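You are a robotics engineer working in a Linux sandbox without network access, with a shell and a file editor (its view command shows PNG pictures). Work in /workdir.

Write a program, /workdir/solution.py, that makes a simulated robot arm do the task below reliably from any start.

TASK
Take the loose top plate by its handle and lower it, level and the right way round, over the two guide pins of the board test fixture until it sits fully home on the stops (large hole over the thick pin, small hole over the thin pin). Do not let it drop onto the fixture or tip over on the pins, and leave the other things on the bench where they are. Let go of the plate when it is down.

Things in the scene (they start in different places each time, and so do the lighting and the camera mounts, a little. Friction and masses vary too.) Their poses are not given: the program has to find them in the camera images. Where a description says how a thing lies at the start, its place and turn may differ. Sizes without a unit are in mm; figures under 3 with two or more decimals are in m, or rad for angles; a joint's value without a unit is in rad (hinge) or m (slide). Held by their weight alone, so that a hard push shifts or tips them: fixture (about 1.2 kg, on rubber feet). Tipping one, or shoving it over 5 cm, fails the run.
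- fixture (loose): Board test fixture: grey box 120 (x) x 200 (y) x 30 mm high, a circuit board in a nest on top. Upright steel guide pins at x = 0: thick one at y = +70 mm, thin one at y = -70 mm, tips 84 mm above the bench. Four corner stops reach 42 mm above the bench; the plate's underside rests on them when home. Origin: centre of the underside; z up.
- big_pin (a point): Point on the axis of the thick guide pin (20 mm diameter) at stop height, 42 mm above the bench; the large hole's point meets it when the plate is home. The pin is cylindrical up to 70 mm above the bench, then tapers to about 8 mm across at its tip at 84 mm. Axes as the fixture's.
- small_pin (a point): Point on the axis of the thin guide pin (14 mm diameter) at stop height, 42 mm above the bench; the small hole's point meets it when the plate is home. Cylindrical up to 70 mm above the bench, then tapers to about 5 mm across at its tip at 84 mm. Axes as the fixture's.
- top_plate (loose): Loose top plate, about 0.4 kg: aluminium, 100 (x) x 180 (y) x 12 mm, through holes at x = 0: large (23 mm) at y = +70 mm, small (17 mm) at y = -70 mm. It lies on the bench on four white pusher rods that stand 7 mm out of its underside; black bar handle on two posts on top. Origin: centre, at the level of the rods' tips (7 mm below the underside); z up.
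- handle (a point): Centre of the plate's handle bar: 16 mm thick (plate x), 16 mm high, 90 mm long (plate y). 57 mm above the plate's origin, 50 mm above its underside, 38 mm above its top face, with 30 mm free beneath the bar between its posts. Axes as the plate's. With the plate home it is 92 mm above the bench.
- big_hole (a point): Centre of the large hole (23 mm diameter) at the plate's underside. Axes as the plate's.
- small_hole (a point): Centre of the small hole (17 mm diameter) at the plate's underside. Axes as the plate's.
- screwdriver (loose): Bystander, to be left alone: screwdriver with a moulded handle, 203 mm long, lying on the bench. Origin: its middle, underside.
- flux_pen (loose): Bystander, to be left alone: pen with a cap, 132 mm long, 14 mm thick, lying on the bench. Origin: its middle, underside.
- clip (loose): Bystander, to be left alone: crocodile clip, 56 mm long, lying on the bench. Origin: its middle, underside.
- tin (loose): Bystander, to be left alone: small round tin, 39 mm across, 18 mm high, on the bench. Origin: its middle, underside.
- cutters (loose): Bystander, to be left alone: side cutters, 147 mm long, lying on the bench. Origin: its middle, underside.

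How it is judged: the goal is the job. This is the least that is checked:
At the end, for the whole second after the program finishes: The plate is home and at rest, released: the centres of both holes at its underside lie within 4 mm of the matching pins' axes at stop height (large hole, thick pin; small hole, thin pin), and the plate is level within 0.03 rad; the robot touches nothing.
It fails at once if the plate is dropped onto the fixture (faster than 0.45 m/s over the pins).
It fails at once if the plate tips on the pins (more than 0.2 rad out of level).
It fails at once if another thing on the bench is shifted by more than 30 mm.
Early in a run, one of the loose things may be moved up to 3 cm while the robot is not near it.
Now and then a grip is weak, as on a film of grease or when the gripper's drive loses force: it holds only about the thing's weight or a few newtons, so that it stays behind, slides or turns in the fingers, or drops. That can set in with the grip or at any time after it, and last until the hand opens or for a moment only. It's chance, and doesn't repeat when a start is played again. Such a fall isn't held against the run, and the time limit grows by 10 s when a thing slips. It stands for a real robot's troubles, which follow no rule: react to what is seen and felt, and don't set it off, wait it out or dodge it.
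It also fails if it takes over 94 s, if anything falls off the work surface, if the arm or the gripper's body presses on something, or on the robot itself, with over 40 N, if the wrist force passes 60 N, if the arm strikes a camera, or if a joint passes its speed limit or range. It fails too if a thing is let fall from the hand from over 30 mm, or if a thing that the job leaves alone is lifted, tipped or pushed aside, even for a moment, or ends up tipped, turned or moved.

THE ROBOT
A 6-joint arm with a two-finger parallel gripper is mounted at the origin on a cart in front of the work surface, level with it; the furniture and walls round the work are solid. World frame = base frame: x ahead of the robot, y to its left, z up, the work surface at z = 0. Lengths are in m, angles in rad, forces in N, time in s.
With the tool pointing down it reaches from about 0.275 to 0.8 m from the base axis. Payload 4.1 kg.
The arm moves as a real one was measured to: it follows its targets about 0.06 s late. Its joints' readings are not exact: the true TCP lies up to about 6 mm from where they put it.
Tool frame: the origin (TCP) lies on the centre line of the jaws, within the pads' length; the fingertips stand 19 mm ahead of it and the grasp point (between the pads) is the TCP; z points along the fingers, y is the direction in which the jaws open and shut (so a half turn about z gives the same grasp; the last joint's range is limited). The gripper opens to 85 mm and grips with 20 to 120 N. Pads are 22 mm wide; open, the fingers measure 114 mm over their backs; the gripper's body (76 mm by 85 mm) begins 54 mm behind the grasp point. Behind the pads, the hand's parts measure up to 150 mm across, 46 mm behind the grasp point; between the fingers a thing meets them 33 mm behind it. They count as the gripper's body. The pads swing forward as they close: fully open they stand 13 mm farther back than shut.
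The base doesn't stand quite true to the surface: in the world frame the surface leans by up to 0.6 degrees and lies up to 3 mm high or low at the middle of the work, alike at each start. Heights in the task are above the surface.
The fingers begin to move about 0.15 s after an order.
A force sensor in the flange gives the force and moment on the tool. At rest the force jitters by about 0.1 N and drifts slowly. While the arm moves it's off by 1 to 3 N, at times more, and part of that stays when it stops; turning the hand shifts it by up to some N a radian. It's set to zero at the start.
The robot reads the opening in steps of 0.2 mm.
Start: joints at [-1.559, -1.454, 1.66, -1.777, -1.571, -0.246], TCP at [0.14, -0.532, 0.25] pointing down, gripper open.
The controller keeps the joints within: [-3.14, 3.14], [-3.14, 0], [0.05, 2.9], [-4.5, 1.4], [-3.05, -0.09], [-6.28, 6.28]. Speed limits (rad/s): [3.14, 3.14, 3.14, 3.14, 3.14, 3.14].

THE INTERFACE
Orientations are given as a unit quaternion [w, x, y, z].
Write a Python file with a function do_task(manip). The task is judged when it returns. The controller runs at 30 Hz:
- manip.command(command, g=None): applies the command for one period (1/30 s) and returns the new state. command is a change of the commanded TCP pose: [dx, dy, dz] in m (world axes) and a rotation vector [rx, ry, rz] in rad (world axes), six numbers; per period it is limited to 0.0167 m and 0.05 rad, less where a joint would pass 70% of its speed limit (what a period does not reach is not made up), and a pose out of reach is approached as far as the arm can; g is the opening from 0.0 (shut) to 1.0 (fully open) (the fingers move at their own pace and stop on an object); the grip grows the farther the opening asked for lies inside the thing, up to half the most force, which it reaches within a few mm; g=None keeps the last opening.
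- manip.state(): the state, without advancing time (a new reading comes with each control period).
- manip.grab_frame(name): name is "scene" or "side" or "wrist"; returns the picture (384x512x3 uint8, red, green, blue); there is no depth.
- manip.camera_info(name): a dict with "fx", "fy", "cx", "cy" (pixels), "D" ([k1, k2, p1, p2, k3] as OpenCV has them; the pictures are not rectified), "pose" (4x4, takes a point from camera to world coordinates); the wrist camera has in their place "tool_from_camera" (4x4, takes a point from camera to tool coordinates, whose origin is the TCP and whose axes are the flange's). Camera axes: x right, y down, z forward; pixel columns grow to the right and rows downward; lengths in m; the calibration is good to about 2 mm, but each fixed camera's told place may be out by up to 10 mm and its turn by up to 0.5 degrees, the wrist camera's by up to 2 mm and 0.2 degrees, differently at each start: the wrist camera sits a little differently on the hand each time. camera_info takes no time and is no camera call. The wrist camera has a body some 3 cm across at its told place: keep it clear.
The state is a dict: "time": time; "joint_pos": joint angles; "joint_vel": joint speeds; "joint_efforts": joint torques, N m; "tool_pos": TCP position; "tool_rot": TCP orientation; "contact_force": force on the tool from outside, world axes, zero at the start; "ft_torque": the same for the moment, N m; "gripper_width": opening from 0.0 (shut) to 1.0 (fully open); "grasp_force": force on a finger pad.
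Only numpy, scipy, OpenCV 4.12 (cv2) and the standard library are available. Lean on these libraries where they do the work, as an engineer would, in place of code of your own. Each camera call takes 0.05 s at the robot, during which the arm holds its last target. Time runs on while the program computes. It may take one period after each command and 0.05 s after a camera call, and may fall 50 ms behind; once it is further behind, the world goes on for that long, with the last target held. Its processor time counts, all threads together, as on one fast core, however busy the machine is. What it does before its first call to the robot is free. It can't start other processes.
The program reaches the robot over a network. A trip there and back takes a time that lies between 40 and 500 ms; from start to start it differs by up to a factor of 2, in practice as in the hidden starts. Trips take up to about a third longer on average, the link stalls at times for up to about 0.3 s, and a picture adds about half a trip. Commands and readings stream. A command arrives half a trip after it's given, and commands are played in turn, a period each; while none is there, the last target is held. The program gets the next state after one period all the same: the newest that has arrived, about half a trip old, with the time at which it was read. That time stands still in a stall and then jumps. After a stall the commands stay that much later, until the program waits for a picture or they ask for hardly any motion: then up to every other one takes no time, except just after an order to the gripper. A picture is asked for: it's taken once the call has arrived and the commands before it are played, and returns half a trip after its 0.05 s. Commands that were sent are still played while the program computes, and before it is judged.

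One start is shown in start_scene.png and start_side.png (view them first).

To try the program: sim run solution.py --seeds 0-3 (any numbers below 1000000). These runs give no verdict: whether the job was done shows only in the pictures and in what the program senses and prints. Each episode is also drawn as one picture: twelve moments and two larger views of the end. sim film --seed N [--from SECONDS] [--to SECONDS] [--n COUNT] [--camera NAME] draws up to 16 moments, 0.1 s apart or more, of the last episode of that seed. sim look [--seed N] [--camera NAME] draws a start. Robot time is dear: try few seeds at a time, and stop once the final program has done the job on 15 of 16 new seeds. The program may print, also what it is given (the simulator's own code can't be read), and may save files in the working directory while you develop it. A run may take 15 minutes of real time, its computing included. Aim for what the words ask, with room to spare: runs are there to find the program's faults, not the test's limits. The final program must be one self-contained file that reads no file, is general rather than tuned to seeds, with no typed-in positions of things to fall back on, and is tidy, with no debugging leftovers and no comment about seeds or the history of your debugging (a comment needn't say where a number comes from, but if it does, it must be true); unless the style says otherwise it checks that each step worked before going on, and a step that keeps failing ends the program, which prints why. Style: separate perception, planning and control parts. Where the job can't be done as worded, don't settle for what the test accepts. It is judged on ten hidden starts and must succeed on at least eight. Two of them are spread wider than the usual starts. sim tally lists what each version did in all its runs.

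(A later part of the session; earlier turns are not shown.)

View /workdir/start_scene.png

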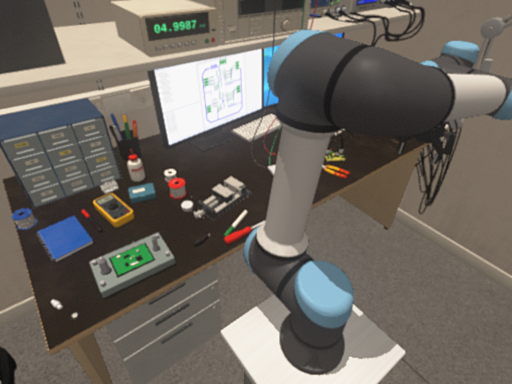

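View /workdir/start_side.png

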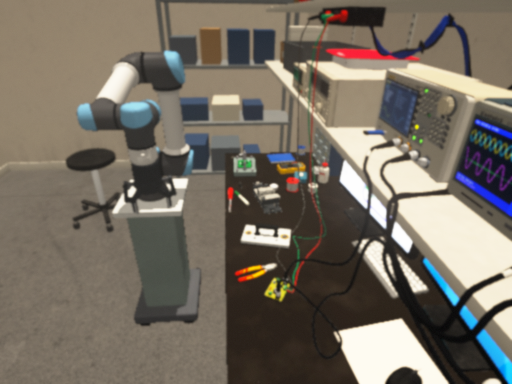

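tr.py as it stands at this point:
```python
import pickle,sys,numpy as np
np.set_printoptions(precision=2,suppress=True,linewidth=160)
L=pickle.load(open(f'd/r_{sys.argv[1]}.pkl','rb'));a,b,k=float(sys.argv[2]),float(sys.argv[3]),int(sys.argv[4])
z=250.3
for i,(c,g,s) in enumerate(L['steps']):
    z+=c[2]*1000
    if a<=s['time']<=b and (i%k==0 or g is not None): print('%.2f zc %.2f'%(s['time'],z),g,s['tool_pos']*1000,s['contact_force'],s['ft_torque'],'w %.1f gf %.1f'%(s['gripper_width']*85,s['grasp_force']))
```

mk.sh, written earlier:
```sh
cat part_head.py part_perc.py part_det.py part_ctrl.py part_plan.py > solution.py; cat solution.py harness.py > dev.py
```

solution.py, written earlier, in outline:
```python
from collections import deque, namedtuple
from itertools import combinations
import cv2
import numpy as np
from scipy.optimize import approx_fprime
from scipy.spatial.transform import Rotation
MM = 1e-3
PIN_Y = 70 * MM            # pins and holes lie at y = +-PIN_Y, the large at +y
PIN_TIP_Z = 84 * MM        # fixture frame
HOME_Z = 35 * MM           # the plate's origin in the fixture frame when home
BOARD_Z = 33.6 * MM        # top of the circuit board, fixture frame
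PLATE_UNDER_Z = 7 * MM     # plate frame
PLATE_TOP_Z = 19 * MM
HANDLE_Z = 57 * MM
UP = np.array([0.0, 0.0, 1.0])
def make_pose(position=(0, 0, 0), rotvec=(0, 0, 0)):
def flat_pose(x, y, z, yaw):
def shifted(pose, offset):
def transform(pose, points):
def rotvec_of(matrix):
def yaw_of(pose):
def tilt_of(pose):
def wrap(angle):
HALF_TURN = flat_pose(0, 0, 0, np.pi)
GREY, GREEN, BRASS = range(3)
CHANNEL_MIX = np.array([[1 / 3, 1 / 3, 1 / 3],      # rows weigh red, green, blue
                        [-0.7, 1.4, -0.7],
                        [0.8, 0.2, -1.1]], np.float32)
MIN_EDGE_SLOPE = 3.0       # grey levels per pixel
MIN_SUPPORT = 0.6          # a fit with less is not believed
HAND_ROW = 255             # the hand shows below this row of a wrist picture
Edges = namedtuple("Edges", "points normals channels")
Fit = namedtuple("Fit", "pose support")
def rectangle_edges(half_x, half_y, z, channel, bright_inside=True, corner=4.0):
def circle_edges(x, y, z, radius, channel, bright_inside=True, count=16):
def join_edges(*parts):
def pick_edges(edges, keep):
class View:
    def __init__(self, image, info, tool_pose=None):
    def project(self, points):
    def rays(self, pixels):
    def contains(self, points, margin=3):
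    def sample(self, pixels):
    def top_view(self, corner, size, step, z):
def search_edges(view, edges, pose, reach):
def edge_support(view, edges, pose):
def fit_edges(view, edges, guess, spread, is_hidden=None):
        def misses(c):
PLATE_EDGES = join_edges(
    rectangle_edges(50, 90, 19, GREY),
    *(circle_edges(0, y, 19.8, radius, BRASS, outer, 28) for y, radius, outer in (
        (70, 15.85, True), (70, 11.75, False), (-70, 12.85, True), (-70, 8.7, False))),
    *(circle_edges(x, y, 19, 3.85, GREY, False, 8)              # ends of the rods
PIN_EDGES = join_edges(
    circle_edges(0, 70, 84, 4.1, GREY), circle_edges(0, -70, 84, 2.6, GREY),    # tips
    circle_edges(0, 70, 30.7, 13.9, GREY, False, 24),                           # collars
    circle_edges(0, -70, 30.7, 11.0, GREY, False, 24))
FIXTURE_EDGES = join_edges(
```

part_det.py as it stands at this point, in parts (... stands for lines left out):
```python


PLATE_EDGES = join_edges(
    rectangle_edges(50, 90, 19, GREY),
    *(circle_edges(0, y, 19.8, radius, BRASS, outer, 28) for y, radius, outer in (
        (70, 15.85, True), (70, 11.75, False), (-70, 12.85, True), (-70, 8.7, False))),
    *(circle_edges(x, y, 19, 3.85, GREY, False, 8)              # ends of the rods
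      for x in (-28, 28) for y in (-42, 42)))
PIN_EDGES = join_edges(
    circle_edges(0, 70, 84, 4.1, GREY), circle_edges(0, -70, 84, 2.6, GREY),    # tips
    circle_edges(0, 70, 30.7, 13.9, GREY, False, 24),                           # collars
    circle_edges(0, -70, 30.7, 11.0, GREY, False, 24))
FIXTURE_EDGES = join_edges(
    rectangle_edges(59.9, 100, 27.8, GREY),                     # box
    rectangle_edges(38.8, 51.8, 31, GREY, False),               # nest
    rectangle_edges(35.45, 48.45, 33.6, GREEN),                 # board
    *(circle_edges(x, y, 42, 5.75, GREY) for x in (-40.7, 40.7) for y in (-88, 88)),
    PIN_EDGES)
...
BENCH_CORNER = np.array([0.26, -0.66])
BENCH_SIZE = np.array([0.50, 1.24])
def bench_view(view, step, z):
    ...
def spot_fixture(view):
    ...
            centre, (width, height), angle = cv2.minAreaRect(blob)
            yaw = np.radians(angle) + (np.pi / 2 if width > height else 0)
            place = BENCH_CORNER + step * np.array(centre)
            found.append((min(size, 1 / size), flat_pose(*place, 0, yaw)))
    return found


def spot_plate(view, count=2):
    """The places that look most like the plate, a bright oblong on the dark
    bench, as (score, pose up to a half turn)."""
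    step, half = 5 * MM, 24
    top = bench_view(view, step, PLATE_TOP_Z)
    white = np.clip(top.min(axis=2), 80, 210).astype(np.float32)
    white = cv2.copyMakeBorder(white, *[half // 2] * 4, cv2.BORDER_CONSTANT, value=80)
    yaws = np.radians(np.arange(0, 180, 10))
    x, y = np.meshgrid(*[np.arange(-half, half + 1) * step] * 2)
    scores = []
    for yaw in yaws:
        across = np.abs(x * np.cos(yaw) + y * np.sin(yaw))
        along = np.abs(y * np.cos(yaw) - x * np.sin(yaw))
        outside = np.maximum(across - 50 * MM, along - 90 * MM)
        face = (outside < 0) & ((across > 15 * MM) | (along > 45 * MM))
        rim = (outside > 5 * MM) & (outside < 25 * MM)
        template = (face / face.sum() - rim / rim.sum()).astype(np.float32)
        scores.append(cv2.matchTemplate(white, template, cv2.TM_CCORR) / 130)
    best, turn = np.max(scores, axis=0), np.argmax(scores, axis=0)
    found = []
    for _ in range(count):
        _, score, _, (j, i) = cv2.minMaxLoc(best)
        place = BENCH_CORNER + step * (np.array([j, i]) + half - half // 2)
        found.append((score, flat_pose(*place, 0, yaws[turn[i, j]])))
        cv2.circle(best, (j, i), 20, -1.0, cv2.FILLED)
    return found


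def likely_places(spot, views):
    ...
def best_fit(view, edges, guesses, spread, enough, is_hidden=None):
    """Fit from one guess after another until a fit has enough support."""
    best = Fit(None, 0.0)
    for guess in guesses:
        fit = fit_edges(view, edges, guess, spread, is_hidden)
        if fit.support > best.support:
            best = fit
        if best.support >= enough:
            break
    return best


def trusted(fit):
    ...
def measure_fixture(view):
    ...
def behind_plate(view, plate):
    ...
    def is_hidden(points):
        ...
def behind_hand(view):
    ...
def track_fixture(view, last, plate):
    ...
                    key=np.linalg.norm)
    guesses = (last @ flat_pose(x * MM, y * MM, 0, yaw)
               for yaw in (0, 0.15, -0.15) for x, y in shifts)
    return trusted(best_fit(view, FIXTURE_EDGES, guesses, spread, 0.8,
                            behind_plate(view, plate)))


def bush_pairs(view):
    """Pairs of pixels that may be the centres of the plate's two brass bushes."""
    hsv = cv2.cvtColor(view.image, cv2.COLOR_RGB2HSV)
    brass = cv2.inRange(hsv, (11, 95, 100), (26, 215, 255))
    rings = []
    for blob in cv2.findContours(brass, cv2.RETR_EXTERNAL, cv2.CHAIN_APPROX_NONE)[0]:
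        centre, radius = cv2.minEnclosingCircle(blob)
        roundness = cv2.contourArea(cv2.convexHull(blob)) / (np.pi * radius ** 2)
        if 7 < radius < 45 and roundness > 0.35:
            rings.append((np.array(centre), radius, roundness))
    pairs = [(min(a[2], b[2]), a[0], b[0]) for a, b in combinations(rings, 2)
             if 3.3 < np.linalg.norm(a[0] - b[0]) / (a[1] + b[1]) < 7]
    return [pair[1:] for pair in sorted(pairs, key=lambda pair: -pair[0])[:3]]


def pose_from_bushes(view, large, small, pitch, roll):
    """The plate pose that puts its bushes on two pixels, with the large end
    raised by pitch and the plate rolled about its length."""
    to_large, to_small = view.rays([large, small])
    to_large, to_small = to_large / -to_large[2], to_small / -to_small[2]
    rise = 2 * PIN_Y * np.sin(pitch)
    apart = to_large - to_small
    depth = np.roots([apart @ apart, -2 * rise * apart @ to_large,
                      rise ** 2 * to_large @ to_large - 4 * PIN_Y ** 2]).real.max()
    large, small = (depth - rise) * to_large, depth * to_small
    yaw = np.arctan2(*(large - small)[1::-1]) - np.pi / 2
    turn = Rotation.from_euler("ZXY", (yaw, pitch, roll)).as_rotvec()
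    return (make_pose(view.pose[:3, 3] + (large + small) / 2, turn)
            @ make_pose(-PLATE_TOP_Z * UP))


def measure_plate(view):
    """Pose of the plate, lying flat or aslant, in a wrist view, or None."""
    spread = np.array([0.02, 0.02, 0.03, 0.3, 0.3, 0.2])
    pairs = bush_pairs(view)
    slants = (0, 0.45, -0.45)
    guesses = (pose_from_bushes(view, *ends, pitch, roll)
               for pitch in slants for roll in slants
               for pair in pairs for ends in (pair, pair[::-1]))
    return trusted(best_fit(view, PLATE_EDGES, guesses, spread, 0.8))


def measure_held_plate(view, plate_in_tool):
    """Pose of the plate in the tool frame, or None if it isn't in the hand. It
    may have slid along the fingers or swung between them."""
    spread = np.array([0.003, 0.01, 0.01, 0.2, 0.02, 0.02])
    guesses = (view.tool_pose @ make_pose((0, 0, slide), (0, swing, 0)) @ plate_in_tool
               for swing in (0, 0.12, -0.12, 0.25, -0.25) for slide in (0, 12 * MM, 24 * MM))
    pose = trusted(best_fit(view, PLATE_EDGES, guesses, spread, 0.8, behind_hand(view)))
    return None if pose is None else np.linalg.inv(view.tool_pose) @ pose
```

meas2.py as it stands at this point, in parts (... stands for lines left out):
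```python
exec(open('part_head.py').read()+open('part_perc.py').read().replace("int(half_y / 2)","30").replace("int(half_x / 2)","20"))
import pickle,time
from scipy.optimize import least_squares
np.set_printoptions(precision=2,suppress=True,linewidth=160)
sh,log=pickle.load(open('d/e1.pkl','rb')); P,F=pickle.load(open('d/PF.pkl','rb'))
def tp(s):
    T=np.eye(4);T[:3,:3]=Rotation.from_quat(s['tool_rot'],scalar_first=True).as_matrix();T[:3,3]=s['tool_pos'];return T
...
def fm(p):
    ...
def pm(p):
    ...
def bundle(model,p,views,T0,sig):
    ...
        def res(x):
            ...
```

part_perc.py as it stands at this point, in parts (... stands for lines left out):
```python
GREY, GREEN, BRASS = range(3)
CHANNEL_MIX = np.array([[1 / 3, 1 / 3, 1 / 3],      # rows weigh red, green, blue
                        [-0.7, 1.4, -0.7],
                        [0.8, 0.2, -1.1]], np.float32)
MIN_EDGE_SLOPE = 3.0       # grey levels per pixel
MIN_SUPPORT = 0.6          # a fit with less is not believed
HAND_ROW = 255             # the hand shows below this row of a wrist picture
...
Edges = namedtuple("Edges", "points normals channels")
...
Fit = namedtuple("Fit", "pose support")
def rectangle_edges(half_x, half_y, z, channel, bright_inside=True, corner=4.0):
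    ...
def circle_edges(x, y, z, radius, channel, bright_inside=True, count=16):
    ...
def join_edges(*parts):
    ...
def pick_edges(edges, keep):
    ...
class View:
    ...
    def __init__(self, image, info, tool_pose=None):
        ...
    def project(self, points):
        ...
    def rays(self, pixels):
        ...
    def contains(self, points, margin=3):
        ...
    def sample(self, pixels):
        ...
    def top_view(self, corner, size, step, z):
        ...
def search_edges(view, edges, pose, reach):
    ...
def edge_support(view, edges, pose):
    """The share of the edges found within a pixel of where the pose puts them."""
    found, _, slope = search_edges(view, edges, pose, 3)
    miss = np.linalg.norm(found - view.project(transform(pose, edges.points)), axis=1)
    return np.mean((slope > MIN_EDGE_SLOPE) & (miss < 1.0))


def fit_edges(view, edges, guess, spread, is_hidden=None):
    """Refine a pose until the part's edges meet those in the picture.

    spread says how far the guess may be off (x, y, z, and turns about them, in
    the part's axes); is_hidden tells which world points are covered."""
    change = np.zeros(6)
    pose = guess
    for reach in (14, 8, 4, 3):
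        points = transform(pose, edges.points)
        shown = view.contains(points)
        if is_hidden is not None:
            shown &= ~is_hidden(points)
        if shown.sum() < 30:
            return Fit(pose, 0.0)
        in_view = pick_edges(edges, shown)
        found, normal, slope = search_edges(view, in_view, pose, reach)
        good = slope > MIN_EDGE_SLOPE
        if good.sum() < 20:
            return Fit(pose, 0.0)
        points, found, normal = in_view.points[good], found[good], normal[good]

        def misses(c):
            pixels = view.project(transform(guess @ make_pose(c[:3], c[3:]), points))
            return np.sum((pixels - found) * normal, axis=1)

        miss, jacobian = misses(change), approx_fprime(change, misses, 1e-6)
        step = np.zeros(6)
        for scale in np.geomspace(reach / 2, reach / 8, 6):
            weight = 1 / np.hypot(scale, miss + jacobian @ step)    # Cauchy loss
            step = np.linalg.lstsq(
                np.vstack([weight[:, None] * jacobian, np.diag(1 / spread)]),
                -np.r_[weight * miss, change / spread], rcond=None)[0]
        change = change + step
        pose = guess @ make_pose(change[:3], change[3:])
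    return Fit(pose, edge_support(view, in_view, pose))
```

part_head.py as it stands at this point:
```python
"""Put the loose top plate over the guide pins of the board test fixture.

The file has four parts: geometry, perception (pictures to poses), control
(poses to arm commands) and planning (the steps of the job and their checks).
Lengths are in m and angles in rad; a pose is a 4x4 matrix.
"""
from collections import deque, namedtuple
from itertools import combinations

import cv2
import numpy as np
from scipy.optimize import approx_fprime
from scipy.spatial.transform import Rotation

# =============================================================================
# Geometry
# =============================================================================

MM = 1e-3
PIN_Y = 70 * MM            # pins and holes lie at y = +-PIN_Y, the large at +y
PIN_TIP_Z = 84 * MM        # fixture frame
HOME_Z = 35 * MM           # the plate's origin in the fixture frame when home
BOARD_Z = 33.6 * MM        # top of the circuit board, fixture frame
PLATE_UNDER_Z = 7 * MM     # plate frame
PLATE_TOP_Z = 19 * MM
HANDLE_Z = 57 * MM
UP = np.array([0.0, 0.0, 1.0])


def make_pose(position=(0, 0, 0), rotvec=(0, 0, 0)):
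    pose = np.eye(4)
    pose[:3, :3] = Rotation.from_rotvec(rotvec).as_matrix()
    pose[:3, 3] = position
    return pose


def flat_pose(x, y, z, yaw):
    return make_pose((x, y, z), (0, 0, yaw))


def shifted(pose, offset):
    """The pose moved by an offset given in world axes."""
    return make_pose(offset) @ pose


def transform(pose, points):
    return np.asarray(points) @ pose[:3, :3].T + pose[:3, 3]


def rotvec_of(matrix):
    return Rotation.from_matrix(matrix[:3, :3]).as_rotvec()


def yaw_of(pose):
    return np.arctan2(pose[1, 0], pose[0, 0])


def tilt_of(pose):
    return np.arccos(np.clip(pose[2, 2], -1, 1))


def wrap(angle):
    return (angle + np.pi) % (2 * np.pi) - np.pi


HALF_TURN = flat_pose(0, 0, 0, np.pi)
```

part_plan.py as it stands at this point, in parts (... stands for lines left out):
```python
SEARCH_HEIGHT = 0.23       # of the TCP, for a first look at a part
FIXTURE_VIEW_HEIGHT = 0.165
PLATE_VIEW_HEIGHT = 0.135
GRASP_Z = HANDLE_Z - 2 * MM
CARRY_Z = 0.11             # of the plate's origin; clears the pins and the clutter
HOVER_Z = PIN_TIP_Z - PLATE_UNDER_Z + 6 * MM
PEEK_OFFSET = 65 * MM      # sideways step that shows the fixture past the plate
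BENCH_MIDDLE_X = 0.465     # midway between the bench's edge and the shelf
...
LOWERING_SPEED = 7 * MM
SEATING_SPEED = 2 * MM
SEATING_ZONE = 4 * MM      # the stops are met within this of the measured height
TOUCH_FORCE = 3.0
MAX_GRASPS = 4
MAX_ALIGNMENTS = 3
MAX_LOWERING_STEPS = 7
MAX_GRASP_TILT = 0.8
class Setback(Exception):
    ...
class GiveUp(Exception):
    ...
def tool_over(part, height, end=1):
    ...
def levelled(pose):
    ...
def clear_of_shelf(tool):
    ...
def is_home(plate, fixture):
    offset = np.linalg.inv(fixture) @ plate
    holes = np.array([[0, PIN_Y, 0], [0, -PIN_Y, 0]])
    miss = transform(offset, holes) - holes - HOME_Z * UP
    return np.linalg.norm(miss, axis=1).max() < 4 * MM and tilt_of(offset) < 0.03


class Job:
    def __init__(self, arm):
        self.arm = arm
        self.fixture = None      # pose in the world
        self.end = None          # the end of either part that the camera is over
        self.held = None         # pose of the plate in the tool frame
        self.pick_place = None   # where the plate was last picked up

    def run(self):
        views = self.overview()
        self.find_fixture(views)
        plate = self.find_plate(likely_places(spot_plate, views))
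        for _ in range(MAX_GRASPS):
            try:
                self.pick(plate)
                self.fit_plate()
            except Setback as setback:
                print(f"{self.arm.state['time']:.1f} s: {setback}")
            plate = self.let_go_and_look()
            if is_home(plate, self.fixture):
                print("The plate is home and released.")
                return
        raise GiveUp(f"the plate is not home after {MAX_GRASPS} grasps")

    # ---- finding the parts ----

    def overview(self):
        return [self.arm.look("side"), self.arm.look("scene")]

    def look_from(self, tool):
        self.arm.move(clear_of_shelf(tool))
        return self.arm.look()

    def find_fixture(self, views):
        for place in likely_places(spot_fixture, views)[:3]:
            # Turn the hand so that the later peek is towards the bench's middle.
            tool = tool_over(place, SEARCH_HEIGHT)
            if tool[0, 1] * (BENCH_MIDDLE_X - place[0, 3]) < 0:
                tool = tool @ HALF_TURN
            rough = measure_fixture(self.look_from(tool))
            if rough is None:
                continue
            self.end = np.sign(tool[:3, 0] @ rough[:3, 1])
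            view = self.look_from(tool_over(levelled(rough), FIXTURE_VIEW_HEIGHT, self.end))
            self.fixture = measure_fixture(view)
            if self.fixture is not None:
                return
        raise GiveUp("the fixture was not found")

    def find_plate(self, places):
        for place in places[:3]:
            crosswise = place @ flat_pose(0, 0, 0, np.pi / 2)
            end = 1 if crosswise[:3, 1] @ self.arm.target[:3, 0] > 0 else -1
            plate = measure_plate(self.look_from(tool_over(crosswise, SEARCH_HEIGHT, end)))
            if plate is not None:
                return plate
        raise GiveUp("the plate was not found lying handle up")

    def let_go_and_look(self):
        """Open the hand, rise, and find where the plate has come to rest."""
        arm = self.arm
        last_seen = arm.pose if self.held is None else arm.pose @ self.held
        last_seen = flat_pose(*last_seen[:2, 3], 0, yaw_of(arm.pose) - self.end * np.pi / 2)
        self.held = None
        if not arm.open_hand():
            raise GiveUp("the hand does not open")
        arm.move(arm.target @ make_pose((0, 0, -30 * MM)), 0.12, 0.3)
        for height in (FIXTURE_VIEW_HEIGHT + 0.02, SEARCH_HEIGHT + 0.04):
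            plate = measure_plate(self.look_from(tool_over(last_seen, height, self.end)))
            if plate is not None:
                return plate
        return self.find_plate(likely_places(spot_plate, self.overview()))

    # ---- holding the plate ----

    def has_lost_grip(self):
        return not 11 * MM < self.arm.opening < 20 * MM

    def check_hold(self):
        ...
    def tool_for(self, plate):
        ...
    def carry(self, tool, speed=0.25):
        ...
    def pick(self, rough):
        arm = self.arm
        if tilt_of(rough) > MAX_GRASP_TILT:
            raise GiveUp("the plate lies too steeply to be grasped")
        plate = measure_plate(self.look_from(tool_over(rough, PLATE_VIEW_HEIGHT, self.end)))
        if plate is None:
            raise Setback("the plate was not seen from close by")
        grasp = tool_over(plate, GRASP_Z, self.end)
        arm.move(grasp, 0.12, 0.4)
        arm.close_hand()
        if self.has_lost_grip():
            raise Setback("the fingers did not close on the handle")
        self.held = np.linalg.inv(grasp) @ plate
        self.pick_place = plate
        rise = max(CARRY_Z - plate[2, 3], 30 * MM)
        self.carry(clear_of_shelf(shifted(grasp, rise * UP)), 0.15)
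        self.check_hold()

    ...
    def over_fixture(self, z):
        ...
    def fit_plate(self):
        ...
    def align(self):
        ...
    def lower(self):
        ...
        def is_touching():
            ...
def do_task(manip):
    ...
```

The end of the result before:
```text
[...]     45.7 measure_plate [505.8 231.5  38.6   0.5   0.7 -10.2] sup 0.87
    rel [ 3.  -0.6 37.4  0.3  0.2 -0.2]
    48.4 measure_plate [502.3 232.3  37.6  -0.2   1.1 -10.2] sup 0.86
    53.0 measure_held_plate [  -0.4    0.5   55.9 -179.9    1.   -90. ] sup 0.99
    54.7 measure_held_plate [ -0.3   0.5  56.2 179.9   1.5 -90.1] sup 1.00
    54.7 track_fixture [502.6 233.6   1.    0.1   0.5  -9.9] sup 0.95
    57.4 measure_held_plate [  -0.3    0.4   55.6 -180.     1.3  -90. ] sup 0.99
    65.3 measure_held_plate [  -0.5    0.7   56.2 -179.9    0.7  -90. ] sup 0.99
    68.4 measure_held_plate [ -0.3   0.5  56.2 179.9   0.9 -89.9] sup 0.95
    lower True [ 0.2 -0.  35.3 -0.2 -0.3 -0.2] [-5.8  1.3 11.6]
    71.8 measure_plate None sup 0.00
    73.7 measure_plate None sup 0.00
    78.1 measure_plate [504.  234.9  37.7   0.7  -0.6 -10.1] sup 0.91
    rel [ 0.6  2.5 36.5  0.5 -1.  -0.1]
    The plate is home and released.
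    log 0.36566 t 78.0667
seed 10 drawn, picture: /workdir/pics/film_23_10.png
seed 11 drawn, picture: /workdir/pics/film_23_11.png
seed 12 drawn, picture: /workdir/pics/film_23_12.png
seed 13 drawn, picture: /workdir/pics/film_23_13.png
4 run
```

```bash
cd /workdir; cat > t3.py <<'E'
from solution import *
import pickle,sys
def views(k):
    L=pickle.load(open(f'd/r_{k}.pkl','rb'))
    return [(s['time'],View(im,i,make_pose(s['tool_pos'],Rotation.from_quat(s['tool_rot'],scalar_first=True).as_rotvec()))) for n,im,s,i in L['shots'] if n=='wrist']
def at(k,t): return min(views(k),key=lambda a:abs(a[0]-t))[1]
if __name__=='__main__':
  o=[]
  for k,t in(('0.35284',36.6),('0.34527',38.2),('0.34527',40),('0.34527',69.4),('0.36014',36.4),('0.36566',41.3)):
    v=at(k,t);im=v.image[...,::-1].copy()
    m=cv2.inRange(cv2.cvtColor(v.image,cv2.COLOR_RGB2HSV),(11, 95, 100), (26, 215, 255))
    o.append(cv2.resize(np.vstack([im,cv2.cvtColor(m,8)])[:,200:420],None,fx=1.5,fy=1.5,interpolation=2))
  cv2.imwrite('m1.png',np.hstack(o))
E
python3 t3.py; python3 tr.py 0.36566 18.4 22.4 2
```

View /workdir/m1.png

```text
18.42 zc 165.00 None [ 416.57 -317.88  164.68] [ 0.13 -0.82 -3.81] [ 0.02 -0.02  0.  ] w 14.9 gf 58.6
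18.49 zc 165.01 None [ 416.55 -317.88  164.68] [ 0.06 -0.67 -3.9 ] [ 0.02 -0.01  0.  ] w 14.9 gf 58.6
18.57 zc 165.02 None [ 416.54 -317.87  164.65] [ 0.01 -0.52 -3.93] [0.01 0.02 0.04] w 14.9 gf 58.6
18.62 zc 165.06 None [ 416.58 -317.89  164.68] [ 0.1  -0.81 -4.04] [0.02 0.03 0.02] w 14.9 gf 58.6
18.68 zc 165.12 None [ 416.55 -317.87  164.65] [-0.03 -0.71 -4.01] [0.01 0.   0.01] w 14.9 gf 58.6
18.76 zc 165.19 None [ 416.55 -317.88  164.66] [ 0.14 -0.72 -3.65] [0.03 0.01 0.01] w 15.1 gf 48.4
18.82 zc 165.28 None [ 416.57 -317.91  164.7 ] [-0.07 -0.67 -3.05] [ 0.    0.01 -0.01] w 15.3 gf 36.5
18.90 zc 165.37 None [ 416.54 -317.85  164.64] [ 0.16 -0.68 -3.68] [0.02 0.03 0.03] w 14.6 gf 64.3
18.97 zc 165.47 None [ 416.56 -317.86  164.67] [ 0.35 -0.75 -3.9 ] [-0.  0.  0.] w 14.6 gf 64.3
19.03 zc 165.56 None [ 416.57 -317.55  164.67] [ 0.48 -1.43 -3.93] [-0.05  0.01  0.03] w 14.6 gf 64.3
19.09 zc 165.65 None [ 416.6  -316.2   164.65] [ 0.24 -1.94 -3.65] [-0.16  0.02  0.02] w 14.6 gf 64.3
19.16 zc 165.74 None [ 416.76 -312.13  164.63] [ 0.02 -1.98 -3.72] [-0.23  0.03 -0.01] w 14.6 gf 64.3
19.23 zc 165.83 None [ 417.09 -304.32  164.67] [ 1.06 -3.17 -2.93] [-0.26  0.03  0.02] w 14.6 gf 64.3
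19.30 zc 165.93 None [ 417.7  -290.85  164.72] [ 0.37 -1.87 -1.19] [-0.14  0.    0.01] w 14.6 gf 64.3
19.36 zc 166.02 None [ 418.3  -277.83  164.82] [ 0.61 -0.99 -3.24] [-0.08  0.02  0.  ] w 14.6 gf 64.3
19.43 zc 166.11 None [ 419.12 -259.57  164.97] [ 0.82 -0.85 -4.02] [ 0.01  0.01 -0.02] w 14.6 gf 64.3
19.50 zc 166.20 None [ 419.86 -243.    165.11] [ 0.28 -1.44 -4.22] [ 0.01 -0.01 -0.  ] w 14.6 gf 64.3
19.56 zc 166.30 None [ 420.51 -228.55  165.21] [-0.39 -0.83 -4.01] [ 0.03 -0.01  0.  ] w 14.6 gf 64.3
19.62 zc 166.39 None [ 421.22 -212.01  165.31] [ 0.35 -0.31 -3.87] [ 0.01 -0.01  0.02] w 14.6 gf 64.3
19.69 zc 166.48 None [ 421.96 -195.52  165.42] [ 0.13 -2.02 -3.82] [ 0.02 -0.01  0.  ] w 14.6 gf 64.4
19.76 zc 166.57 None [ 422.6  -180.16  165.51] [ 0.94  1.46 -3.39] [ 0.4  -0.    0.02] w 14.6 gf 64.4
19.83 zc 166.66 None [ 423.35 -164.54  165.64] [-0.23 -1.86 -3.05] [-0.12  0.    0.01] w 14.6 gf 64.4
19.88 zc 166.76 None [ 423.86 -152.27  165.65] [ 0.06  0.3  -4.2 ] [-0.01  0.   -0.01] w 14.6 gf 64.4
19.95 zc 166.85 None [ 424.55 -135.73  165.73] [ 0.26  1.08 -4.32] [ 0.02 -0.01 -0.01] w 14.6 gf 64.4
20.03 zc 166.94 None [ 425.48 -115.09  165.86] [-0.24  0.39 -4.2 ] [ 0.   -0.   -0.01] w 14.6 gf 64.4
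20.09 zc 167.03 None [ 426.12 -100.63  165.94] [-0.67 -0.84 -3.54] [0.01 0.01 0.01] w 14.6 gf 64.4
20.15 zc 167.13 None [426.74 -86.2  166.02] [-2.54 -0.83 -2.97] [ 0.01 -0.   -0.  ] w 14.6 gf 64.4
20.23 zc 167.22 None [427.61 -67.63 166.21] [-0.8  -0.54 -3.1 ] [0.01 0.   0.  ] w 14.6 gf 64.4
20.29 zc 167.31 None [428.31 -51.13 166.26] [-0.19  0.17 -4.24] [-0.   -0.01 -0.  ] w 14.6 gf 64.4
20.37 zc 167.40 None [429.1  -32.57 166.35] [-0.03 -0.34 -4.06] [0.01 0.01 0.  ] w 14.6 gf 64.4
20.43 zc 167.49 None [429.73 -18.12 166.43] [ 0.63 -1.93 -4.87] [-0.   -0.02 -0.02] w 14.6 gf 64.4
20.49 zc 167.59 None [430.46  -1.65 166.52] [ 1.71 -0.6  -4.13] [-0.   -0.01 -0.04] w 14.6 gf 64.4
20.57 zc 167.68 None [431.28  16.93 166.62] [ 0.84  0.47 -5.1 ] [-0.01 -0.03  0.  ] w 14.6 gf 64.4
20.62 zc 167.77 None [431.92  31.36 166.69] [ 0.09  0.01 -4.64] [-0.01 -0.03 -0.01] w 14.6 gf 64.4
20.70 zc 167.86 None [432.74  49.92 166.81] [ 0.59 -0.44 -4.15] [-0.   -0.01 -0.  ] w 14.6 gf 64.4
20.76 zc 167.95 None [433.37  64.36 166.88] [-0.71 -1.08 -3.7 ] [-0.02 -0.01 -0.02] w 14.6 gf 64.4
20.82 zc 168.03 None [434.08  80.85 166.98] [ 0.06  0.77 -3.99] [-0.01  0.   -0.03] w 14.6 gf 64.4
20.90 zc 168.09 None [434.9   99.41 167.08] [ 0.23  1.43 -3.89] [-0.   -0.02 -0.01] w 14.6 gf 64.4
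20.97 zc 168.12 None [435.63 115.92 167.18] [ 1.24  1.21 -3.84] [-0.02 -0.02 -0.  ] w 14.6 gf 64.4
21.03 zc 168.14 None [436.35 132.42 167.26] [ 1.01  0.15 -4.13] [-0.   -0.03 -0.  ] w 14.6 gf 64.4
21.07 zc 168.14 None [436.81 142.74 167.32] [ 1.56  1.38 -4.4 ] [-0.01 -0.04 -0.01] w 14.6 gf 64.4
21.17 zc 168.14 None [437.8  165.42 167.44] [ 0.29  1.69 -3.9 ] [-0.01 -0.03 -0.  ] w 14.6 gf 64.4
21.23 zc 168.14 None [438.53 181.9  167.51] [ 1.65  1.15 -3.83] [ 0.01 -0.03 -0.02] w 14.6 gf 64.4
21.29 zc 168.14 None [439.15 196.23 167.6 ] [ 2.09  1.99 -4.86] [ 0.04 -0.05 -0.03] w 14.6 gf 64.4
```

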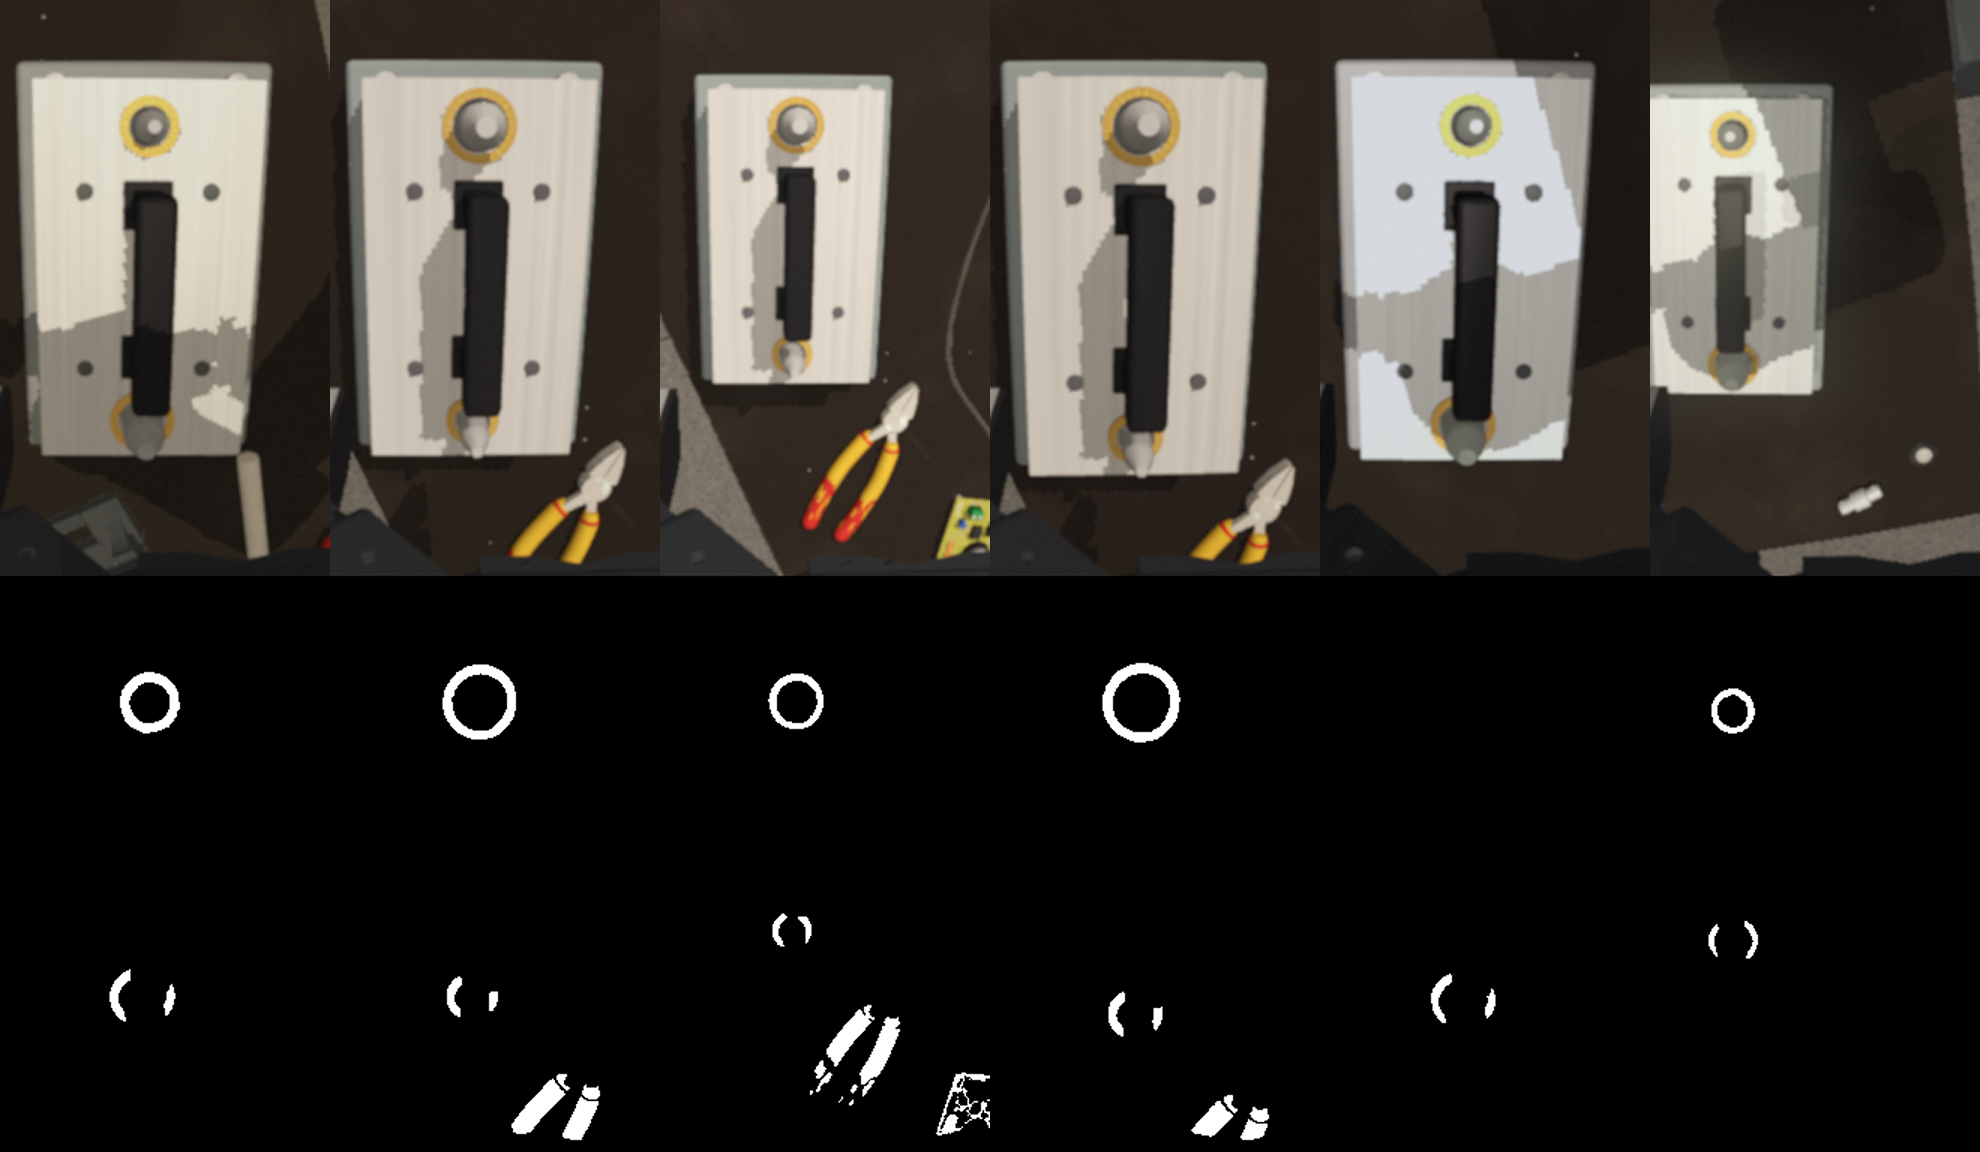

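```bash
cd /workdir; python3 - <<'E'
s=open('part_det.py').read()
a=s.index("PLATE_EDGES =");b=s.index("PIN_EDGES =")
s=s[:a]+'''PLATE_FACE_EDGES = join_edges(
    *(circle_edges(0, y, 19.8, radius, BRASS, outer, 28) for y, radius, outer in (
        (70, 15.85, True), (70, 11.75, False), (-70, 12.85, True), (-70, 8.7, False))),
    *(circle_edges(x, y, 19, 3.85, GREY, False)                 # ends of the rods
      for x in (-28, 28) for y in (-42, 42)))
PLATE_EDGES = join_edges(rectangle_edges(50, 90, 19, GREY), PLATE_FACE_EDGES)
'''+s[b:]
s=s.replace('''def spot_plate(view, count=2):
    """The places that look most like the plate, a bright oblong on the dark
    bench, as (score, pose up to a half turn)."""''','''def spot_plate(view, z=0.0, count=2):
    """The places that look most like the plate, a bright oblong on the dark
    bench, lying flat at height z, as (score, pose up to a half turn)."""''')
s=s.replace("bench_view(view, step, PLATE_TOP_Z)","bench_view(view, step, z + PLATE_TOP_Z)").replace("flat_pose(*place, 0, yaws[turn","flat_pose(*place, z, yaws[turn")
a=s.index("def bush_pairs");b=s.index("def pose_from_bushes")
s=s[:a]+'''def bush_pairs(view):
    """Pairs of pixels that may be the plate's two brass bushes: a whole ring,
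    and a ring or what the handle leaves in view of one."""
    hsv = cv2.cvtColor(view.image, cv2.COLOR_RGB2HSV)
    brass = cv2.inRange(hsv, (11, 85, 90), (36, 215, 255))
    blobs = []
    for blob in cv2.findContours(brass, cv2.RETR_EXTERNAL, cv2.CHAIN_APPROX_NONE)[0]:
        centre, radius = cv2.minEnclosingCircle(blob)
        if 7 < radius < 45:
            roundness = cv2.contourArea(cv2.convexHull(blob)) / (np.pi * radius ** 2)
            blobs.append((roundness, np.array(centre), radius))
    blobs.sort(key=lambda blob: -blob[0])
    return [(ring, other) for (roundness, ring, radius), (_, other, _) in combinations(blobs, 2)
            if roundness > 0.55 and 5.5 < np.linalg.norm(ring - other) / radius < 13][:2]


'''+s[b:]
a=s.index("def measure_plate");b=s.index("def measure_held_plate")
s=s[:a]+'''def plate_guesses(view):
    """Poses to start a fit from, lying flat first and then aslant."""
    pairs = [ends for pair in bush_pairs(view) for ends in (pair, pair[::-1])]
    for ends in pairs:
        yield pose_from_bushes(view, *ends, 0, 0)
    places = [pose @ turn for z in (0, HOME_Z) for _, pose in spot_plate(view, z, 1)
              for turn in (np.eye(4), HALF_TURN)]
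    yield from places
    slants = sorted(product((0, 0.4, -0.4), repeat=2), key=np.linalg.norm)[1:]
    for pitch, roll in slants:
        for ends in pairs:
            yield pose_from_bushes(view, *ends, pitch, roll)
        for place in places[2:]:
            yield place @ make_pose(rotvec=(pitch, roll, 0))


def measure_plate(view, expected=()):
    """Pose of the plate, lying flat or aslant, in a wrist view, or None."""
    spread = np.array([0.02, 0.02, 0.03, 0.3, 0.3, 0.2])
    guesses = chain(expected, plate_guesses(view))
    return trusted(best_fit(view, PLATE_EDGES, guesses, spread, 0.75))


def refine_on_fixture(view, plate):
    """A closer pose for a plate on the fixture, whose outline blurs with its own."""
    spread = np.array([0.005, 0.005, 0.005, 0.03, 0.03, 0.03])
    return fit_edges(view, PLATE_FACE_EDGES, plate, spread, reaches=(3, 3)).pose


'''+s[b:]
s=s.replace("fit_edges(view, edges, guess, spread, is_hidden)","fit_edges(view, edges, guess, spread, is_hidden)")
open('part_det.py','w').write(s)
s=open('part_perc.py').read()
s=s.replace("is_hidden=None):","is_hidden=None, reaches=(14, 8, 4, 3)):").replace("for reach in (14, 8, 4, 3)","for reach in reaches")
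open('part_perc.py','w').write(s)
E
sed -i 's/import combinations/import chain, combinations, product/' part_head.py; sh mk.sh
cat > t4.py <<'E'
from t3 import *
import time
np.set_printoptions(precision=1,suppress=True,linewidth=160)
f=lambda T: None if T is None else np.r_[T[:3,3]*1000,Rotation.from_matrix(T[:3,:3]).as_euler('xyz',degrees=True)].round(1)
for k,ts in (('0.35633',[44.4]),('0.35284',[36.6,38.3]),('0.34527',[38.2,40,41.8,65.4,69.4,71.8]),('0.36014',[36.4,38]),('0.36566',[39.4,41.3,45.7,48.4,71.8,78.1])):
    F=measure_fixture(views(k)[1][1]);I=np.linalg.inv(F)
    for t in ts:
        v=at(k,t);t0=time.time();P=measure_plate(v);dt=time.time()-t0
        if P is None: print(k,t,None);continue
        print(k,t,f(I@P),'%.2f %.2fs'%(edge_support(v,PLATE_EDGES,P),dt),f(I@refine_on_fixture(v,P)),'flip %.2f'%fit_edges(v,PLATE_EDGES,P@HALF_TURN,np.array([0.02, 0.02, 0.03, 0.3, 0.3, 0.2])).support)
    for t,v in views(k)[2:4]:
        P=measure_plate(v);print('   bench',f(P),f(refine_on_fixture(v,P)),'flip %.2f'%fit_edges(v,PLATE_EDGES,P@HALF_TURN,np.array([0.02, 0.02, 0.03, 0.3, 0.3, 0.2])).support)
E
python3 t4.py
```

```text
0.35633 44.4 [-0.3  0.6 36.5 -0.5  0.6 -0.2] 0.86 0.03s [-0.2  0.8 36.  -0.2  0.4 -0.2] flip 0.60
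   bench [ 401.4 -341.8   -0.2   -0.7   -0.3  163.1] [ 400.9 -341.8   -1.5   -0.     0.1  163.2] flip 0.62
   bench [ 400.  -342.8   -0.9   -0.5   -0.1  163.2] [ 400.  -342.8   -1.    -0.6   -0.   163.2] flip 0.64
0.35284 36.6 [-0.3  0.1 36.2 -0.5  0.2 -0.2] 0.85 0.03s [-0.2  0.3 35.4 -0.  -0.  -0.2] flip 0.58
0.35284 38.3 [-0.5  0.2 36.7 -0.3  0.1 -0.2] 0.91 0.03s [-0.7  0.9 34.4  1.   0.1 -0.3] flip 0.46
   bench [ 527.3  182.1    0.6    0.     0.5 -162.9] [ 527.6  182.3   -1.1   -0.5   -0.7 -162.8] flip 0.55
   bench [ 526.1  182.3   -0.    -0.6   -0.2 -162.8] [ 526.3  182.2   -0.8   -0.5   -0.1 -162.8] flip 0.65
0.34527 38.2 [ 0.4  0.4 37.   0.8 -1.3 -0.1] 0.76 0.10s [ 0.   0.1 35.5  0.2  0.  -0.1] flip 0.45
0.34527 40 [-0.1  0.4 36.7  0.2  0.1 -0.1] 0.93 0.02s [ 0.  -0.1 34.8 -0.6  0.2 -0.2] flip 0.45
0.34527 41.8 [ 0.5  0.3 36.8  0.7 -1.4 -0.1] 0.85 0.12s [ 0.1  0.1 35.5  0.1 -0.1 -0.1] flip 0.50
0.34527 65.4 [ 0.3  0.4 37.   0.9 -1.3 -0.1] 0.77 0.04s [-0.   0.1 35.5  0.1 -0.  -0.1] flip 0.50
0.34527 69.4 [ 0.5  0.3 36.9  0.8 -1.4 -0.1] 0.83 0.13s [ 0.1  0.1 35.6  0.1 -0.1 -0.1] flip 0.48
0.34527 71.8 [ 0.4  0.3 37.   0.8 -1.4 -0.1] 0.78 0.04s [ 0.   0.1 35.6  0.2 -0.2 -0.1] flip 0.51
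   bench [ 477.9  239.4    2.9   -1.1   -0.6 -153.4] [ 477.7  238.7   -0.1   -0.1    0.5 -153.1] flip 0.60
   bench [ 476.7  240.7    1.4    0.1   -0.3 -153.1] [ 476.2  241.    -0.    -0.3   -0.4 -153.2] flip 0.65
0.36014 36.4 [-0.4 -0.4 36.3 -0.3  0.5 -0.1] 0.85 0.05s [-0.3 -0.3 35.6 -0.1  0.1 -0.2] flip 0.41
0.36014 38 [-0.2 -0.1 33.7  0.3 -2.1 -0.6] 0.81 0.19s [-0.5  0.1 34.7  1.2 -0.6 -0.3] flip 0.41
   bench [ 554.6 -334.1    0.6   -0.4    1.2 -127.9] [ 554.7 -333.9   -1.2   -0.3   -0.8 -127.9] flip 0.57
   bench [ 554.9 -332.7    0.2   -0.8    0.1 -127.8] [ 555.3 -332.7   -1.1   -0.5    0.  -127.9] flip 0.65
0.36566 39.4 [-0.5 -0.5 36.1 -0.3  0.2 -0.2] 0.81 0.06s [-0.5 -0.5 35.8 -0.5 -0.  -0.2] flip 0.55
0.36566 41.3 [-1.2 -0.4 35.8  0.1 -0.2 -0.2] 0.92 0.06s [-1.2 -0.  34.3  0.7  0.1 -0.1] flip 0.40
0.36566 45.7 [ 3.  -0.6 37.4  0.3  0.1 -0.2] 0.84 0.03s [ 2.9 -1.2 36.3 -0.2 -0.2 -0.2] flip 0.63
0.36566 48.4 [-0.6 -0.5 36.3 -0.3  0.6 -0.2] 0.87 0.06s [-0.4 -0.5 36.2 -0.5  0.4 -0.2] flip 0.61
0.36566 71.8 [-0.7 -0.5 36.2 -0.4  0.4 -0.2] 0.81 0.05s [-0.5 -0.5 35.8 -0.4 -0.  -0.2] flip 0.54
0.36566 78.1 [ 0.7  2.5 36.5  0.5 -1.  -0.1] 0.91 0.03s [ 0.9  2.3 35.5  0.3 -0.5 -0.2] flip 0.64
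   bench [ 414.6 -315.6    0.5   -0.1   -0.8   37.9] [ 414.6 -315.2   -1.2    0.9    0.5   38.2] flip 0.63
   bench [ 416.8 -318.2   -0.    -0.2    0.1   38.1] [ 416.5 -318.1   -0.9    0.3    0.2   38.1] flip 0.64
```

```bash
cd /workdir; python3 - <<'E'
s=open('part_det.py').read()
s=s.replace('''    guesses = chain(expected, plate_guesses(view))
    return trusted(best_fit(view, PLATE_EDGES, guesses, spread, 0.75))
''','''    fit = best_fit(view, PLATE_EDGES, chain(expected, plate_guesses(view)), spread, 0.75)
    if fit.pose is None:
        return None
    # Only the bushes tell one end from the other.
    turned = fit_edges(view, PLATE_EDGES, fit.pose @ HALF_TURN, spread)
    return trusted(max(fit, turned, key=lambda f: f.support))
''')
open('part_det.py','w').write(s)
s=open('part_plan.py').read()
a=s.index("        for height in (FIXTURE_VIEW_HEIGHT + 0.02");b=s.index("    # ---- holding")
s=s[:a]+'''        if self.is_near_fixture(last_seen):
            view = self.look_from(tool_over(levelled(self.fixture), FIXTURE_VIEW_HEIGHT, self.end))
            plate = measure_plate(view, [self.fixture @ make_pose(HOME_Z * UP)])
            if plate is not None:
                return refine_on_fixture(view, plate)
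        plate = measure_plate(self.look_from(tool_over(last_seen, SEARCH_HEIGHT, self.end)))
        if plate is not None:
            return plate
        return self.find_plate(likely_places(spot_plate, self.overview()))

    def is_near_fixture(self, pose):
        return np.linalg.norm(pose[:2, 3] - self.fixture[:2, 3]) < 40 * MM

'''+s[b:]
s=s.replace('''        plate = measure_plate(self.look_from(tool_over(rough, PLATE_VIEW_HEIGHT, self.end)))
        if plate is None:
            raise Setback("the plate was not seen from close by")
''','''        view = self.look_from(tool_over(rough, PLATE_VIEW_HEIGHT, self.end))
        plate = measure_plate(view, [rough])
        if plate is None:
            raise Setback("the plate was not seen from close by")
        if self.is_near_fixture(plate):
            plate = refine_on_fixture(view, plate)
''')
s=s.replace('''        rise = max(CARRY_Z - plate[2, 3], 30 * MM)
        self.carry(clear_of_shelf(shifted(grasp, rise * UP)), 0.15)
''','''        lifted = shifted(grasp, max(CARRY_Z - plate[2, 3], 30 * MM) * UP)
        if clear_of_shelf(lifted)[0, 3] < lifted[0, 3]:     # rise first, then draw back
            self.carry(shifted(lifted, (HOVER_Z - CARRY_Z) * UP), 0.15)
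        self.carry(clear_of_shelf(lifted), 0.15)
''')
open('part_plan.py','w').write(s)
E
cat > ev.py <<'E'
import pickle,sys,numpy as np
for k in sys.argv[1:]:
    L=pickle.load(open(f'd/r_{k}.pkl','rb'));g=1;last=None;o=[];n=0
    for c,gg,s in L['steps']:
        if gg is not None: g=gg;t0=s['time'];o.append('| g=%d@%.1f'%(g,t0))
        if g==0 and s['time']>t0+1.2:
            v=(s['grasp_force'],s['gripper_width']*85)
            if last is None or abs(v[0]-last[0])>4 or abs(v[1]-last[1])>1: o.append('%.2f:%.0fN/%.1f'%(s['time'],*v));last=v
        else: last=None
    print(k,*o)
E
cat > go.sh <<'E'
sh mk.sh; sim run dev.py --seeds $1 > o.txt; cat o.txt >> all.txt; grep -v -e drawn -e printed o.txt | sed 's/(forces smoothed.*limit)//' | grep -v -E "${2:-NOTHING}"; python3 ev.py $(grep -o 'log [0-9.]*' o.txt | cut -c5-)
E
sh go.sh 14-21 'measure_(fix|held|plate).*sup (0.9|1.0)'
```

```text
seed 14: ran (41.26 s, 0.33 s of it while the program computed)
  peaks : {'wrist_N': 10.81, 'joint_speed': 0.43}
    5.7 measure_fixture [527.  168.6   0.1   0.2   0.3  17.5] sup 0.81
    7.5 measure_fixture [512.5 173.2   0.2   0.5   0.2  17.4] sup 0.80
    22.7 track_fixture [512.4 174.1  -0.1   0.4   0.2  17.5] sup 0.95
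    lower True [ 0.3 -0.2 35.2 -0.4 -0.2 -0.2] [-5.5  1.   9.1]
    39.6 measure_plate [512.6 172.5  36.7  -0.3   0.9  17.3] sup 0.81
    rel [-0.1 -0.3 36.1 -0.5  0.3 -0.2]
    The plate is home and released.
    log 0.37086 t 39.6333
seed 15: ran (39.37 s, 0.07 s of it while the program computed)
  peaks : {'wrist_N': 10.13, 'joint_speed': 0.41}
    20.9 track_fixture [ 497.9 -394.5   -1.7    0.5    0.4  -19.9] sup 0.97
    lower True [ 0.1 -0.2 35.5 -0.2  0.  -0.1] [-1.7  3.4  9.4]
    37.8 measure_plate [ 497.4 -395.2   35.2   -0.2    1.1  -20. ] sup 0.87
    rel [-0.2  0.2 36.  -0.2  0.2 -0.1]
    The plate is home and released.
    log 0.37087 t 37.8167
seed 16: ran (37.46 s, 0.22 s of it while the program computed)
  peaks : {'wrist_N': 14.2, 'joint_speed': 0.42}
    20.2 track_fixture [432.7 178.9   0.9   0.    0.2  -6. ] sup 0.95
    lower True [-0.1  0.4 35.5  0.4  0.3 -0. ] [-5.2  4.2 12.9]
    35.9 measure_plate [433.1 179.8  37.7   0.6  -1.2  -6.1] sup 0.84
    rel [-0.3  0.3 36.1  0.3 -0.1 -0.1]
    The plate is home and released.
    log 0.37224 t 35.9417
seed 17: ran (39.32 s, 0.24 s of it while the program computed)
  peaks : {'wrist_N': 10.48, 'joint_speed': 0.39}
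    21.1 track_fixture [ 535.2 -329.9   -1.2    0.4    0.5   -5.2] sup 0.97
    23.7 measure_held_plate [   0.1   -0.4   56.  -179.8    0.7  -89.9] sup 0.89
    lower True [ 0.  -0.1 35.3 -0.3 -0.  -0.1] [-3.3  5.   8.5]
    37.8 measure_plate [ 534.7 -330.6   35.4   -0.1    1.1   -5.2] sup 0.89
    rel [-0.6  0.2 35.4 -0.1  0.1 -0.1]
    The plate is home and released.
    log 0.34614 t 37.7583
seed 18: ran (40.33 s, 0.1 s of it while the program computed)
  peaks : {'wrist_N': 18.59, 'joint_speed': 0.4}
    21.7 track_fixture [465.7 185.8   1.2   0.    0.3 -18.2] sup 0.96
    lower True [-0.1  0.4 35.2  0.3  0.3 -0.1] [-4.9 -5.8 17. ]
    38.7 measure_plate [466.2 186.7  38.    0.6  -0.5 -18.3] sup 0.79
    rel [-0.2  0.2 35.6 -0.1 -0.1 -0.1]
    The plate is home and released.
    log 0.34244 t 38.775
seed 19: ran (46.42 s, 0.13 s of it while the program computed)
  peaks : {'wrist_N': 11.14, 'joint_speed': 0.41}
    15.9 s: the plate slipped out of the hand
    rel [ 242.7 -522.2    3.1   -0.9   -0.3  -47.4]
    28.8 track_fixture [457.  208.5   0.1   0.1   0.5 -19.3] sup 0.96
    lower True [ 0.2 -0.1 35.4 -0.2 -0.2 -0.2] [-4.6  0.1  9.5]
    44.9 measure_plate [456.6 207.2  36.6  -0.4   1.1 -19.5] sup 0.82
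    rel [-0.2 -0.6 36.1 -0.4  0.2 -0.2]
    The plate is home and released.
    log 0.34759 t 44.85
seed 20: ran (40.35 s, 0.23 s of it while the program computed)
  peaks : {'wrist_N': 15.14, 'joint_speed': 0.4}
    7.2 measure_fixture [460.  273.9   1.3  -0.    0.4   2. ] sup 0.81
    22.1 track_fixture [460.1 273.1   1.3  -0.    0.4   2.1] sup 0.92
    lower True [ 0.1  0.2 35.4  0.1  0.2 -0.1] [ -3.3 -12.1  14.3]
    38.8 measure_plate [460.2 274.1  37.4   0.3   0.1   1.9] sup 0.89
    rel [-0.1  0.  35.7  0.2 -0.3 -0.1]
    The plate is home and released.
    log 0.35730 t 38.7667
seed 21: ran (36.38 s, 0.11 s of it while the program computed)
  peaks : {'wrist_N': 7.75, 'joint_speed': 0.41}
    19.5 track_fixture [ 567.7 -423.8   -2.5    0.2    0.6  -17.8] sup 0.97
    lower True [ 0.1 -0.1 35.7 -0.2 -0.1 -0.1] [-2.3  2.8  6.1]
    34.9 measure_plate [ 567.4 -424.2   33.9   -0.1    0.6  -18. ] sup 0.85
    rel [-0.5  0.3 35.6 -0.  -0.  -0.1]
    The plate is home and released.
    log 0.35468 t 34.8667
8 run
0.37086 | g=0@14.8 16.02:59N/14.9 | g=1@36.5
0.37087 | g=0@13.2 14.41:59N/14.9 | g=1@34.6
0.37224 | g=0@13.4 14.62:60N/14.9 | g=1@33.2
0.34614 | g=0@13.4 14.64:60N/14.9 | g=1@34.6
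0.34244 | g=0@14.5 15.74:60N/14.9 | g=1@35.5
0.34759 | g=0@13.5 14.75:60N/14.9 14.80:18N/15.6 14.83:12N/15.7 15.60:8N/15.7 15.80:0N/9.6 15.83:0N/4.2 15.87:0N/0.5 | g=1@15.9 | g=0@21.6 22.81:60N/14.9 | g=1@42.0
0.35730 | g=0@14.6 15.76:59N/14.9 | g=1@35.8
0.35468 | g=0@12.2 13.38:60N/14.9 | g=1@32.1
```

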